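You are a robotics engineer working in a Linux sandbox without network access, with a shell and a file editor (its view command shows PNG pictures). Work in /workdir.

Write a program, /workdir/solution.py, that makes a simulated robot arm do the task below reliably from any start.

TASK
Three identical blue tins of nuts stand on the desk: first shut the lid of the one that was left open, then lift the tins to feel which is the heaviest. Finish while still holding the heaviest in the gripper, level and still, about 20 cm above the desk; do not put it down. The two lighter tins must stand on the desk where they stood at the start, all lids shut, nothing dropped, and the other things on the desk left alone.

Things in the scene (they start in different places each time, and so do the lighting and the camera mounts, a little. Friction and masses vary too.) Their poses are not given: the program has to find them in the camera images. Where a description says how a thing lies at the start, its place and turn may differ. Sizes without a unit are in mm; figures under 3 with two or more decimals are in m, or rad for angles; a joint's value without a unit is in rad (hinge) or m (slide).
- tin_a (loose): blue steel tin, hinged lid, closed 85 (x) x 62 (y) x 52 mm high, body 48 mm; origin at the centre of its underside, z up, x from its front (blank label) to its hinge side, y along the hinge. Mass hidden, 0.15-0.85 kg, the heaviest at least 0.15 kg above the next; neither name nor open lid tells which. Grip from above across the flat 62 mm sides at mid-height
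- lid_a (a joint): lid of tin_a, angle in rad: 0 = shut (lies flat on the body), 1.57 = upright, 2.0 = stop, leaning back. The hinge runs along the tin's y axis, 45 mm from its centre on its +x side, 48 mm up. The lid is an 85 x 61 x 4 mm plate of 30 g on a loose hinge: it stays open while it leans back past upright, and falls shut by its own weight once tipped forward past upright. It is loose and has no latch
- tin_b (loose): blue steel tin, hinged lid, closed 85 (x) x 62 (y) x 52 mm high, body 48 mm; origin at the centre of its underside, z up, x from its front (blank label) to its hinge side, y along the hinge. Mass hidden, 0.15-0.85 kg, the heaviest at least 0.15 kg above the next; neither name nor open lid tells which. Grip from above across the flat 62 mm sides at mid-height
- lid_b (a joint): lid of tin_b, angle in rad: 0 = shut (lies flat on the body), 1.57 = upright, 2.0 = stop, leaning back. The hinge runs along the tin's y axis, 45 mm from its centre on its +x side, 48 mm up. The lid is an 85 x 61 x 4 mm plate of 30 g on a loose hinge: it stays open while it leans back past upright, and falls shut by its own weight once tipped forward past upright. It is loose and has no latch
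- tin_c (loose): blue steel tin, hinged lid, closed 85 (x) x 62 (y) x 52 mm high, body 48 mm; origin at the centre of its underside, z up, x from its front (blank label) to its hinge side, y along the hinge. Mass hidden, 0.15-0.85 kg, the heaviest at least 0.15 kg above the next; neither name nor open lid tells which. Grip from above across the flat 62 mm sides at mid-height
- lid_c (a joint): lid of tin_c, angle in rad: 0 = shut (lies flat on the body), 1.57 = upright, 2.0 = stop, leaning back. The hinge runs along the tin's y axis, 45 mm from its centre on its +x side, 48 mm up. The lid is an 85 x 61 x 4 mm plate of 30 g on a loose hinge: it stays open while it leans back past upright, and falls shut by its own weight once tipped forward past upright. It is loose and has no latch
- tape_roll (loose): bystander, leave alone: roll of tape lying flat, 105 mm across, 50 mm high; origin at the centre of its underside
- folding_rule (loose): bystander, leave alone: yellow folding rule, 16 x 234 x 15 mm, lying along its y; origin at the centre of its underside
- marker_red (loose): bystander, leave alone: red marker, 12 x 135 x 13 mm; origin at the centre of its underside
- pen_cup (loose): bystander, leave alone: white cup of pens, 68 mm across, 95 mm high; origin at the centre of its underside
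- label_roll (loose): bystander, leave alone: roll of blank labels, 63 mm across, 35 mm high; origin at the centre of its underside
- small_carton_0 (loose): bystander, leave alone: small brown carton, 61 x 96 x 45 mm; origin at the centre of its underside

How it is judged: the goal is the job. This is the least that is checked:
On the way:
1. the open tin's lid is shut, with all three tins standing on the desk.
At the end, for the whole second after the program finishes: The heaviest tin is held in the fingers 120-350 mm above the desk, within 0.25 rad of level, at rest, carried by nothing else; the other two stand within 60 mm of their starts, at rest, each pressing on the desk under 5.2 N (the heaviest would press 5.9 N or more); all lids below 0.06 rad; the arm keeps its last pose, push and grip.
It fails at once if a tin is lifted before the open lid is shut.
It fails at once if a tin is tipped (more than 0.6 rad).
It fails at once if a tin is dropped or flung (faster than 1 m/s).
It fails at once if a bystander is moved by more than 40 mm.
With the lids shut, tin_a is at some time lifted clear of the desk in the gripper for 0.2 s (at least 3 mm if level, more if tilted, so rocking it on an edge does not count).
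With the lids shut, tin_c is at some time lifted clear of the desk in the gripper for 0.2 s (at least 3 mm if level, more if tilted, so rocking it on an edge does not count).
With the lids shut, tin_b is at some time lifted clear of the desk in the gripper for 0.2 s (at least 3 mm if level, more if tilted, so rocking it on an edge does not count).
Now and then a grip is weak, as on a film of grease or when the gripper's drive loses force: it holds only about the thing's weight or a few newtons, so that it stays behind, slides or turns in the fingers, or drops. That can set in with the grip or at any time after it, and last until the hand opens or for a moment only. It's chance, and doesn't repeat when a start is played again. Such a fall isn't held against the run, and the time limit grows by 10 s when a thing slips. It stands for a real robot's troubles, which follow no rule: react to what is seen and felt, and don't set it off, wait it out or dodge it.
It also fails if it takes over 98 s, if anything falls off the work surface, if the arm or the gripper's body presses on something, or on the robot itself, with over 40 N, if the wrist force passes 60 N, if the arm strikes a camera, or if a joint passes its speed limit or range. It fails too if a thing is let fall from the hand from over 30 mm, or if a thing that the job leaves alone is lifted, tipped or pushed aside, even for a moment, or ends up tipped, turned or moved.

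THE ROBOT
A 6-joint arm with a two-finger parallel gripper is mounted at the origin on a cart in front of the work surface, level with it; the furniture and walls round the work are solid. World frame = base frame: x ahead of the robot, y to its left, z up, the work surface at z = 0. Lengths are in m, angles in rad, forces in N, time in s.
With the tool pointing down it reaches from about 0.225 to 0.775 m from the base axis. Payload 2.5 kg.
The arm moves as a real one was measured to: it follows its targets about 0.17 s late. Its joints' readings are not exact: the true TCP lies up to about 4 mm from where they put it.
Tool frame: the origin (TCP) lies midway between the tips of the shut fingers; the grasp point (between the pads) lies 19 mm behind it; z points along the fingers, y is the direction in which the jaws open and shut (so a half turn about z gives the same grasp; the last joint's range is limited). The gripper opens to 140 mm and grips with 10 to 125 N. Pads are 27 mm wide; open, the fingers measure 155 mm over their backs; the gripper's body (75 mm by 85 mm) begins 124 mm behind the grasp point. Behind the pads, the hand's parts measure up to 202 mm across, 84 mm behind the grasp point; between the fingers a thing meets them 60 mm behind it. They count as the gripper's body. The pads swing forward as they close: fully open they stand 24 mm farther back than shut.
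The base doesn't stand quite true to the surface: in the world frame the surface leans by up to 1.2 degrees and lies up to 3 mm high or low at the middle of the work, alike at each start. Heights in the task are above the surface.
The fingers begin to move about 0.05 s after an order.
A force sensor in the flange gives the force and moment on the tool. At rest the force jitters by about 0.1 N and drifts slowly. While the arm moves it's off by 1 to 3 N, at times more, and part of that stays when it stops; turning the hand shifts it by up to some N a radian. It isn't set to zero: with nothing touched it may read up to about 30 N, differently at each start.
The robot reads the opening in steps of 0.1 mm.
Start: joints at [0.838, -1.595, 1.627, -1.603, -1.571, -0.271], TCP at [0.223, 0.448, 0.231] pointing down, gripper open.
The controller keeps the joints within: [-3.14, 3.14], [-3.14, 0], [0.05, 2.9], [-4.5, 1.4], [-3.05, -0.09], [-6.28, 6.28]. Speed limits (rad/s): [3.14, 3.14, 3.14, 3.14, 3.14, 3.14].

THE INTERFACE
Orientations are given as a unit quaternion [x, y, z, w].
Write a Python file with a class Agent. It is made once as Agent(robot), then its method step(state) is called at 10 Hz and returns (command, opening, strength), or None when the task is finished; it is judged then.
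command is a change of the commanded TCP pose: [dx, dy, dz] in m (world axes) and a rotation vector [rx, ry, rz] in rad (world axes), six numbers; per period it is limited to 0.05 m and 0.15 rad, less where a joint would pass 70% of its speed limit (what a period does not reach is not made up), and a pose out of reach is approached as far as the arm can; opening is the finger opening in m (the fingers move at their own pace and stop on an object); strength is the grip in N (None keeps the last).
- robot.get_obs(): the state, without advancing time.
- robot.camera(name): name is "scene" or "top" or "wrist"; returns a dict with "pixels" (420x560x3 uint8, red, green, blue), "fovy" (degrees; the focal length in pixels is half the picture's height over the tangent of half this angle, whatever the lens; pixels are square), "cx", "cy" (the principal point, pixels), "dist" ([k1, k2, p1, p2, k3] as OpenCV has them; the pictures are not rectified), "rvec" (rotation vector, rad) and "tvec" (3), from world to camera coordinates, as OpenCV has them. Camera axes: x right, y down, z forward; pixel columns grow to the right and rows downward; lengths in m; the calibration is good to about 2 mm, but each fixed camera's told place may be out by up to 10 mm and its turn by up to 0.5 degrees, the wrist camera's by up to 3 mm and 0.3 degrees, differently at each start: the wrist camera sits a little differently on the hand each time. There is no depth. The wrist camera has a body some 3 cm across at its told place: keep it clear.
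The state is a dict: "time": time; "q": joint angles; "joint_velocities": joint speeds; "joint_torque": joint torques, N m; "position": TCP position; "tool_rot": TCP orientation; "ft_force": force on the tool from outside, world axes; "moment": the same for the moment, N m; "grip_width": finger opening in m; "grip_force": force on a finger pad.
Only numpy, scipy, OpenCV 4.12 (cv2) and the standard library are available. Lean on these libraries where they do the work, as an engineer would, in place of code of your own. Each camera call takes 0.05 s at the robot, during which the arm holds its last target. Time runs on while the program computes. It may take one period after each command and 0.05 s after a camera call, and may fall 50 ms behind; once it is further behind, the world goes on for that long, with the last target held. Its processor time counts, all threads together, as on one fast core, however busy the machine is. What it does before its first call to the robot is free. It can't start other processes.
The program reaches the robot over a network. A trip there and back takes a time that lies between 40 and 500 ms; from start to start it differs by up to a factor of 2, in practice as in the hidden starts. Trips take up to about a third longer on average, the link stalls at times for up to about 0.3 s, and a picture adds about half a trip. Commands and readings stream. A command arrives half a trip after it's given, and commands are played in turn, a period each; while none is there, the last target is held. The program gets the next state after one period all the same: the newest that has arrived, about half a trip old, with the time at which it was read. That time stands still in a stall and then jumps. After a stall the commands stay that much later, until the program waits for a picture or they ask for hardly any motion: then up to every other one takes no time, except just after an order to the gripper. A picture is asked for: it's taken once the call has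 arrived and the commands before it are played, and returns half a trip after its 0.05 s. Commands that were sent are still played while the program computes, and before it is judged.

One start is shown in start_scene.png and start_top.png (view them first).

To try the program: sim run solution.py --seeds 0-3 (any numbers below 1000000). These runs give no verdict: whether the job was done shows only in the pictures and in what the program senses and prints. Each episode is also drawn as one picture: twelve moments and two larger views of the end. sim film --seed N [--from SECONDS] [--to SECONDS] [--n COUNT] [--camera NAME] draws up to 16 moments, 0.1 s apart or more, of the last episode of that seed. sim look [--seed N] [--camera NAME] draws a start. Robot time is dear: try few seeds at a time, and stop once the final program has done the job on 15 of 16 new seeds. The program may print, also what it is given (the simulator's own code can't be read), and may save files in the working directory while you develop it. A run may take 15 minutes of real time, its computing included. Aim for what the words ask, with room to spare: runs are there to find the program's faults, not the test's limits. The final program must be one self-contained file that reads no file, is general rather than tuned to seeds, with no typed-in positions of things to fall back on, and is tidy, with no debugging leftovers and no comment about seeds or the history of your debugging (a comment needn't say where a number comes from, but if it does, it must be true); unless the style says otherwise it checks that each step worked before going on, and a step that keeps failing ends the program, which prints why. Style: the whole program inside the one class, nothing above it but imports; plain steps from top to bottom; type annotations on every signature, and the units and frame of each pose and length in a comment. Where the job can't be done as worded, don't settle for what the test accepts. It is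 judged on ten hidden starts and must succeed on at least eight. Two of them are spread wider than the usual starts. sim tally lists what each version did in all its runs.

View /workdir/start_scene.png

View /workdir/start_top.png

```bash
cd /workdir; ls -la; sim --help; sim run --help; sim look --help; sim film --help; nproc; python3 -V
```

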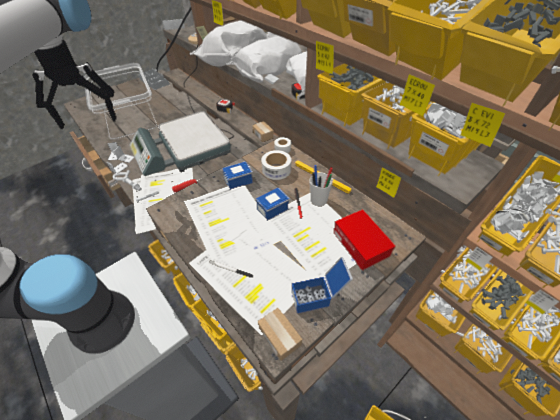

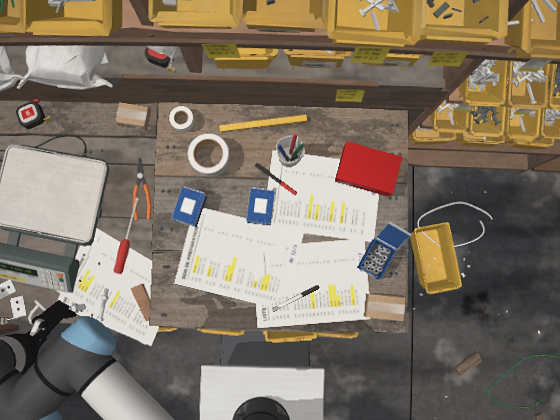

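```text
total 752
drwxr-xr-x  3 agent agent   4096 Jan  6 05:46 .
drwxr-xr-x 23 root  root    4096 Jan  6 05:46 ..
drwxr-xr-x  2 agent agent   4096 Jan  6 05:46 pics
-rw-r--r--  1 agent agent 415038 Jan  1  1970 start_scene.png
-rw-r--r--  1 agent agent 339669 Jan  1  1970 start_top.png
usage: sim [-h] {run,look,film,tally} ...

positional arguments:
  {run,look,film,tally}

options:
  -h, --help            show this help message and exit
usage: sim run [-h] [--seeds SEEDS] [--film] program

positional arguments:
  program

options:
  -h, --help     show this help message and exit
  --seeds SEEDS
  --film
usage: sim look [-h] [--seed SEED] [--camera CAMERA]

options:
  -h, --help       show this help message and exit
  --seed SEED
  --camera CAMERA
usage: sim film [-h] [--seed SEED] [--from START] [--to STOP] [--n N]
                [--camera CAMERA]

options:
  -h, --help       show this help message and exit
  --seed SEED
  --from START
  --to STOP
  --n N
  --camera CAMERA
4
Python 3.13.15
```

```bash
cd /workdir; for s in 0 1 2 3 4 5 6 7; do sim look --seed $s --camera top; done; sim look --seed 0 --camera wrist; sim look --seed 1; ls pics; sim tally
```

```text
picture: /workdir/pics/look_1.png
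picture: /workdir/pics/look_2.png
picture: /workdir/pics/look_3.png
picture: /workdir/pics/look_4.png
picture: /workdir/pics/look_5.png
picture: /workdir/pics/look_6.png
picture: /workdir/pics/look_7.png
picture: /workdir/pics/look_8.png
picture: /workdir/pics/look_9.png
picture: /workdir/pics/look_10.png
look_1.png
look_10.png
look_2.png
look_3.png
look_4.png
look_5.png
look_6.png
look_7.png
look_8.png
look_9.png
no runs yet
```

```bash
cd /workdir; python3 -c "
import cv2,numpy as np
im=[cv2.imread(f'pics/look_{i}.png') for i in range(1,11)]
print([i.shape for i in im])
cv2.imwrite('m.png',np.vstack([np.hstack(im[0:3]),np.hstack(im[3:6]),np.hstack(im[6:9])]))"
```

View /workdir/m.png

```text
[(420, 560, 3), (420, 560, 3), (420, 560, 3), (420, 560, 3), (420, 560, 3), (420, 560, 3), (420, 560, 3), (420, 560, 3), (420, 560, 3), (420, 560, 3)]
```

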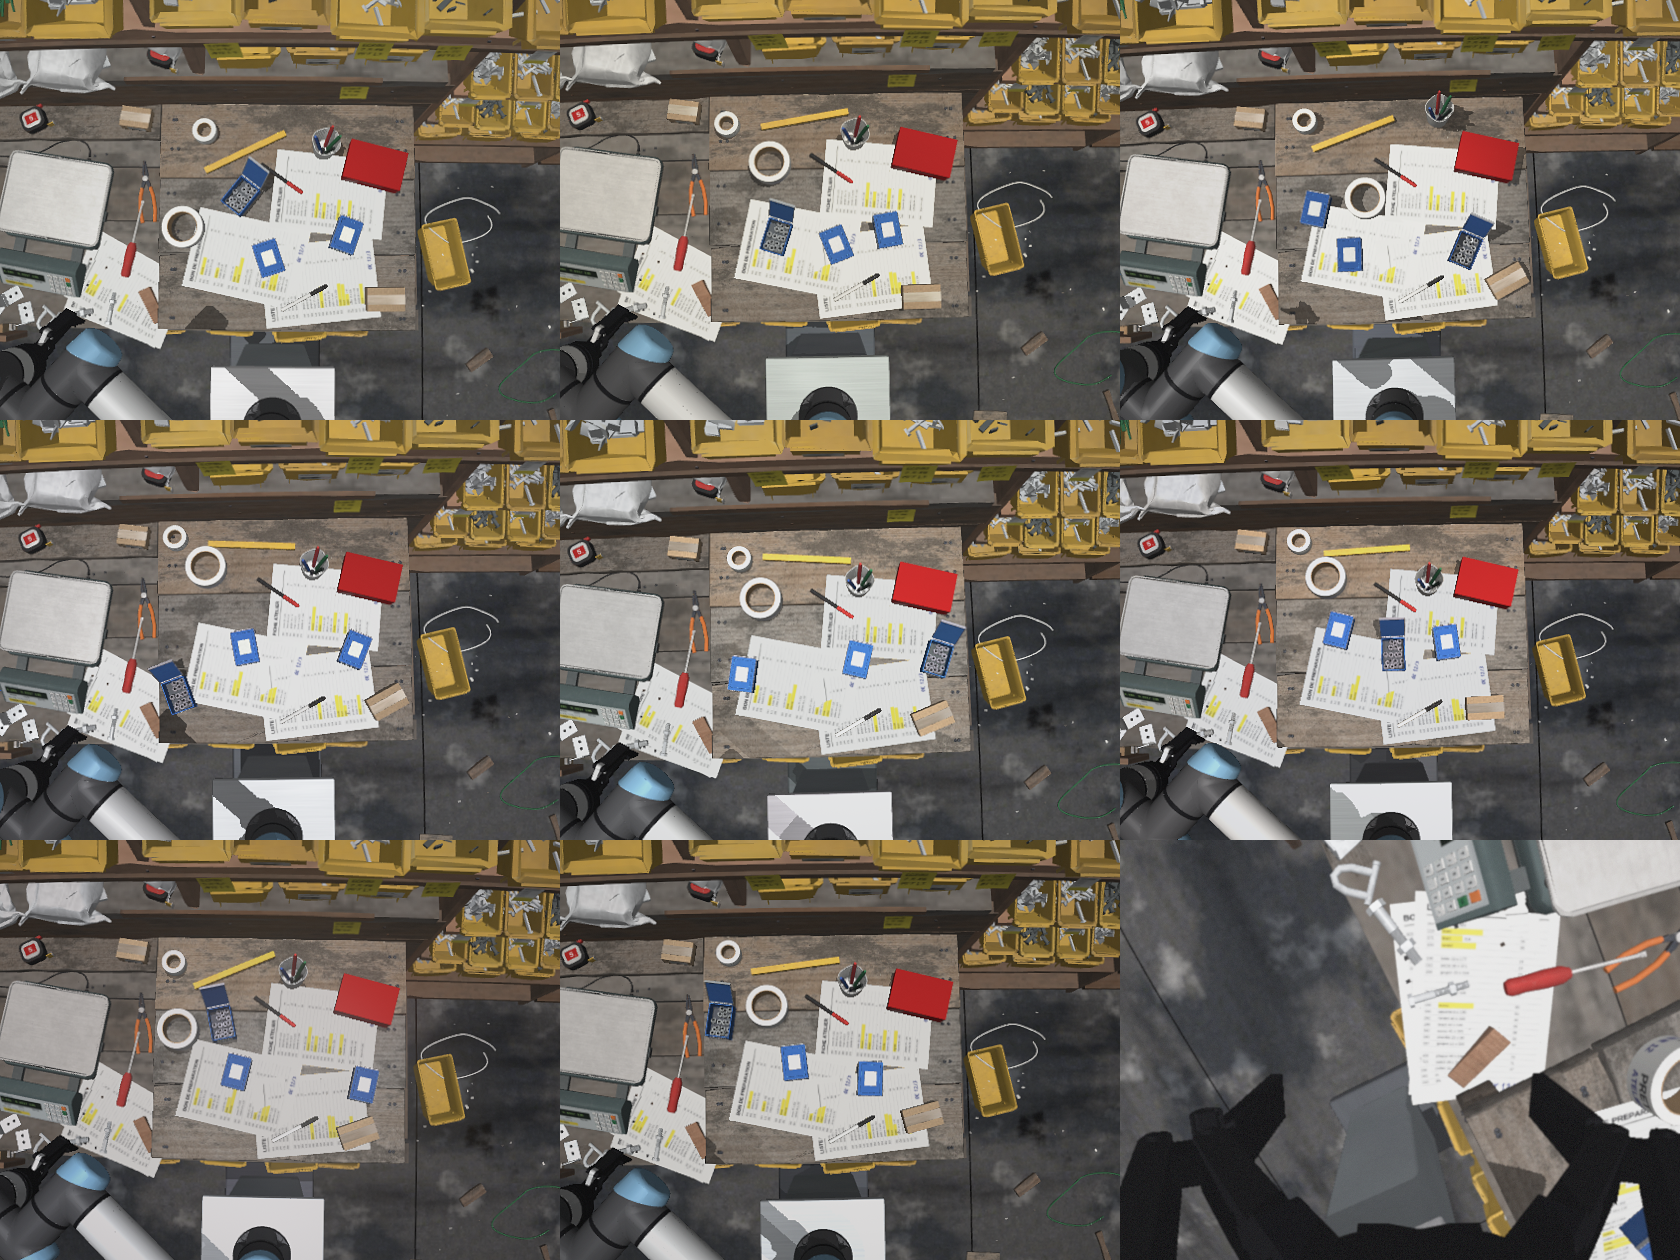

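```bash
cd /workdir; mkdir -p d; cat > probe.py <<'E'
import numpy as np, cv2, pickle, time
from scipy.spatial.transform import Rotation as R
class Agent:
    def __init__(s, robot):
        s.r=robot; s.g=s.run(); s.log=[]; s.ims=[]
    def step(s, st):
        s.st=st; s.log.append(st)
        try: return next(s.g)
        except StopIteration:
            pickle.dump((s.log,s.ims),open('d/probe_%d.pkl'%(time.time()%100000),'wb')); return None
    def snap(s,n):
        t=s.r.get_obs()['time']; c=s.r.camera(n); o=s.r.get_obs(); s.ims.append((n,c,o)); print(n,t,o['time'],{k:v for k,v in c.items() if k!='pixels'})
    def move(s,p,rot,v=0.3):
        d=np.array(p)-s.p; rv=(rot*s.R.inv()).as_rotvec()
        n=int(max(np.linalg.norm(d)/v*1.57,np.linalg.norm(rv)/1.0*1.57,0.4)*10)
        u=(1-np.cos(np.linspace(0,np.pi,n+1)))/2
        for k in np.diff(u): yield (np.r_[d*k,rv*k],s.w,40)
        s.p=np.array(p); s.R=rot
    def wait(s,n):
        for i in range(n): yield (np.zeros(6),s.w,40)
    def run(s):
        print(s.st); s.p=np.array(s.st['position']); s.R=R.from_quat(s.st['tool_rot']); s.w=0.14
        print(s.R.as_matrix())
        for n in ('top','scene','wrist'): s.snap(n)
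        M=s.R.as_matrix(); a=np.arctan2(M[1,0],M[0,0]); print('yaw',a)
        y0=0 if abs(a)<1.57 else np.pi
        down=lambda y:R.from_euler('z',y)*R.from_euler('x',np.pi)
        yield from s.move([0.45,0.15,0.25],down(y0)); yield from s.wait(10); s.snap('wrist'); s.snap('top')
        yield from s.move([0.45,-0.1,0.25],down(y0)); yield from s.wait(10); s.snap('wrist')
        s.w=0.0
        yield from s.move([0.45,0.0,0.16],down(y0)); yield from s.wait(10); s.snap('wrist'); s.snap('scene')
        s.w=0.09
        for v in (0.02,0.05,0.1):
          for k in range(2):
            yield from s.move([0.45,0.0,0.175],down(y0),v); yield from s.wait(15)
            yield from s.move([0.45,0.0,0.16],down(y0),v); yield from s.wait(15)
        s.snap('wrist')
E
sim run probe.py --seeds 0; ls d
```

```text
seed 0: ran (35.69 s)
  peaks (forces smoothed over 0.04 s; joint_speed as a share of its limit): {'wrist_N': 1.22, 'joint_speed': 0.22}
  printed:
    {'time': 0.0, 'q': array([ 0.837696, -1.5945  ,  1.6272  , -1.6035  , -1.5708  , -0.271308]), 'joint_velocities': array([ 0.00016389, -0.0003819 , -0.00112466,  0.00025965, -0.0008871 ,
            0.00033106]), 'joint_torque': array([-4.43801521e-01, -2.25471009e+01, -2.37038499e+01, -2.68517240e+00,
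           -5.27028617e-02,  1.60062513e-02]), 'position': array([0.22277995, 0.44763551, 0.23119886]), 'tool_rot': array([8.50162753e-01, 5.26519984e-01, 2.27663728e-06, 1.25025619e-06]), 'ft_force': array([ 3.23529288,  5.62669748, -9.38698347]), 'moment': array([ 0.13205367, -0.17745576, -0.05956487]), 'grip_force': 0.0, 'grip_width': 0.14003000000000002}
    [[ 4.45553412e-01  8.95255359e-01  5.18759418e-06]
     [ 8.95255359e-01 -4.45553412e-01  2.71547565e-07]
     [ 2.55445470e-06  4.52323254e-06 -1.00000000e+00]]
    top 0.0 0.1417 {'fovy': 41.92561202787798, 'cx': 278.65243953109155, 'cy': 208.92546394689913, 'dist': array([-0.12628706,  0.        ,  0.        ,  0.        ,  0.        ]), 'rvec': array([ 2.16573771, -2.1672835 ,  0.09645466]), 'tvec': array([-0.01300104,  0.56158157,  1.38328841])}
    scene 0.1417 0.3667 {'fovy': 69.10437906974826, 'cx': 281.93343003042907, 'cy': 211.41646532941945, 'dist': array([-0.0469258,  0.       ,  0.       ,  0.       ,  0.       ]), 'rvec': array([ 2.28117394, -0.82393019,  0.25578123]), 'tvec': array([-0.43688524,  0.27436991,  0.77761861])}
    wrist 0.3667 0.575 {'fovy': 58.736307146157216, 'cx': 279.2838729049833, 'cy': 204.47126734858549, 'dist': array([-0.08941921,  0.        ,  0.        ,  0.        ,  0.        ]), 'rvec': array([-2.85061694,  0.66935367,  0.07087324]), 'tvec': array([0.00294193, 0.45873199, 0.56986378])}
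    yaw 1.1090039999990298
    wrist 3.475 3.6833 {'fovy': 58.736307146157216, 'cx': 279.2838729049833, 'cy': 204.47126734858549, 'dist': array([-0.08941921,  0.        ,  0.        ,  0.        ,  0.        ]), 'rvec': array([-2.10605204,  2.10493762,  0.22860355]), 'tvec': array([0.1529458 , 0.40588889, 0.57766824])}
    top 3.6833 3.8917 {'fovy': 41.92561202787798, 'cx': 278.65243953109155, 'cy': 208.92546394689913, 'dist': array([-0.12628706,  0.        ,  0.        ,  0.        ,  0.        ]), 'rvec': array([ 2.16573771, -2.1672835 ,  0.09645466]), 'tvec': array([-0.01300104,  0.56158157,  1.38328841])}
    wrist 6.1833 6.4083 {'fovy': 58.736307146157216, 'cx': 279.2838729049833, 'cy': 204.47126734858549, 'dist': array([-0.08941921,  0.        ,  0.        ,  0.        ,  0.        ]), 'rvec': array([-2.1060519 ,  2.10493811,  0.22860355]), 'tvec': array([-0.09705373,  0.40580479,  0.57722886])}
    wrist 8.1083 8.3083 {'fovy': 58.736307146157216, 'cx': 279.2838729049833, 'cy': 204.47126734858549, 'dist': array([-0.08941921,  0.        ,  0.        ,  0.        ,  0.        ]), 'rvec': array([-2.10605212,  2.10493809,  0.2286035 ]), 'tvec': array([0.00309376, 0.42530366, 0.48953499])}
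    scene 8.3083 8.5083 {'fovy': 69.10437906974826, 'cx': 281.93343003042907, 'cy': 211.41646532941945, 'dist': array([-0.0469258,  0.       ,  0.       ,  0.       ,  0.       ]), 'rvec': array([ 2.28117394, -0.82393019,  0.25578123]), 'tvec': array([-0.43688524,  0.27436991,  0.77761861])}
    wrist 34.1083 34.3333 {'fovy': 58.736307146157216, 'cx': 279.2838729049833, 'cy': 204.47126734858549, 'dist': array([-0.08941921,  0.        ,  0.        ,  0.        ,  0.        ]), 'rvec': array([-2.10605196,  2.10493806,  0.22860347]), 'tvec': array([0.00309386, 0.42530359, 0.48953479])}
seed 0 drawn, picture: /workdir/pics/film_1_0.png
1 run
probe_14532.pkl
```

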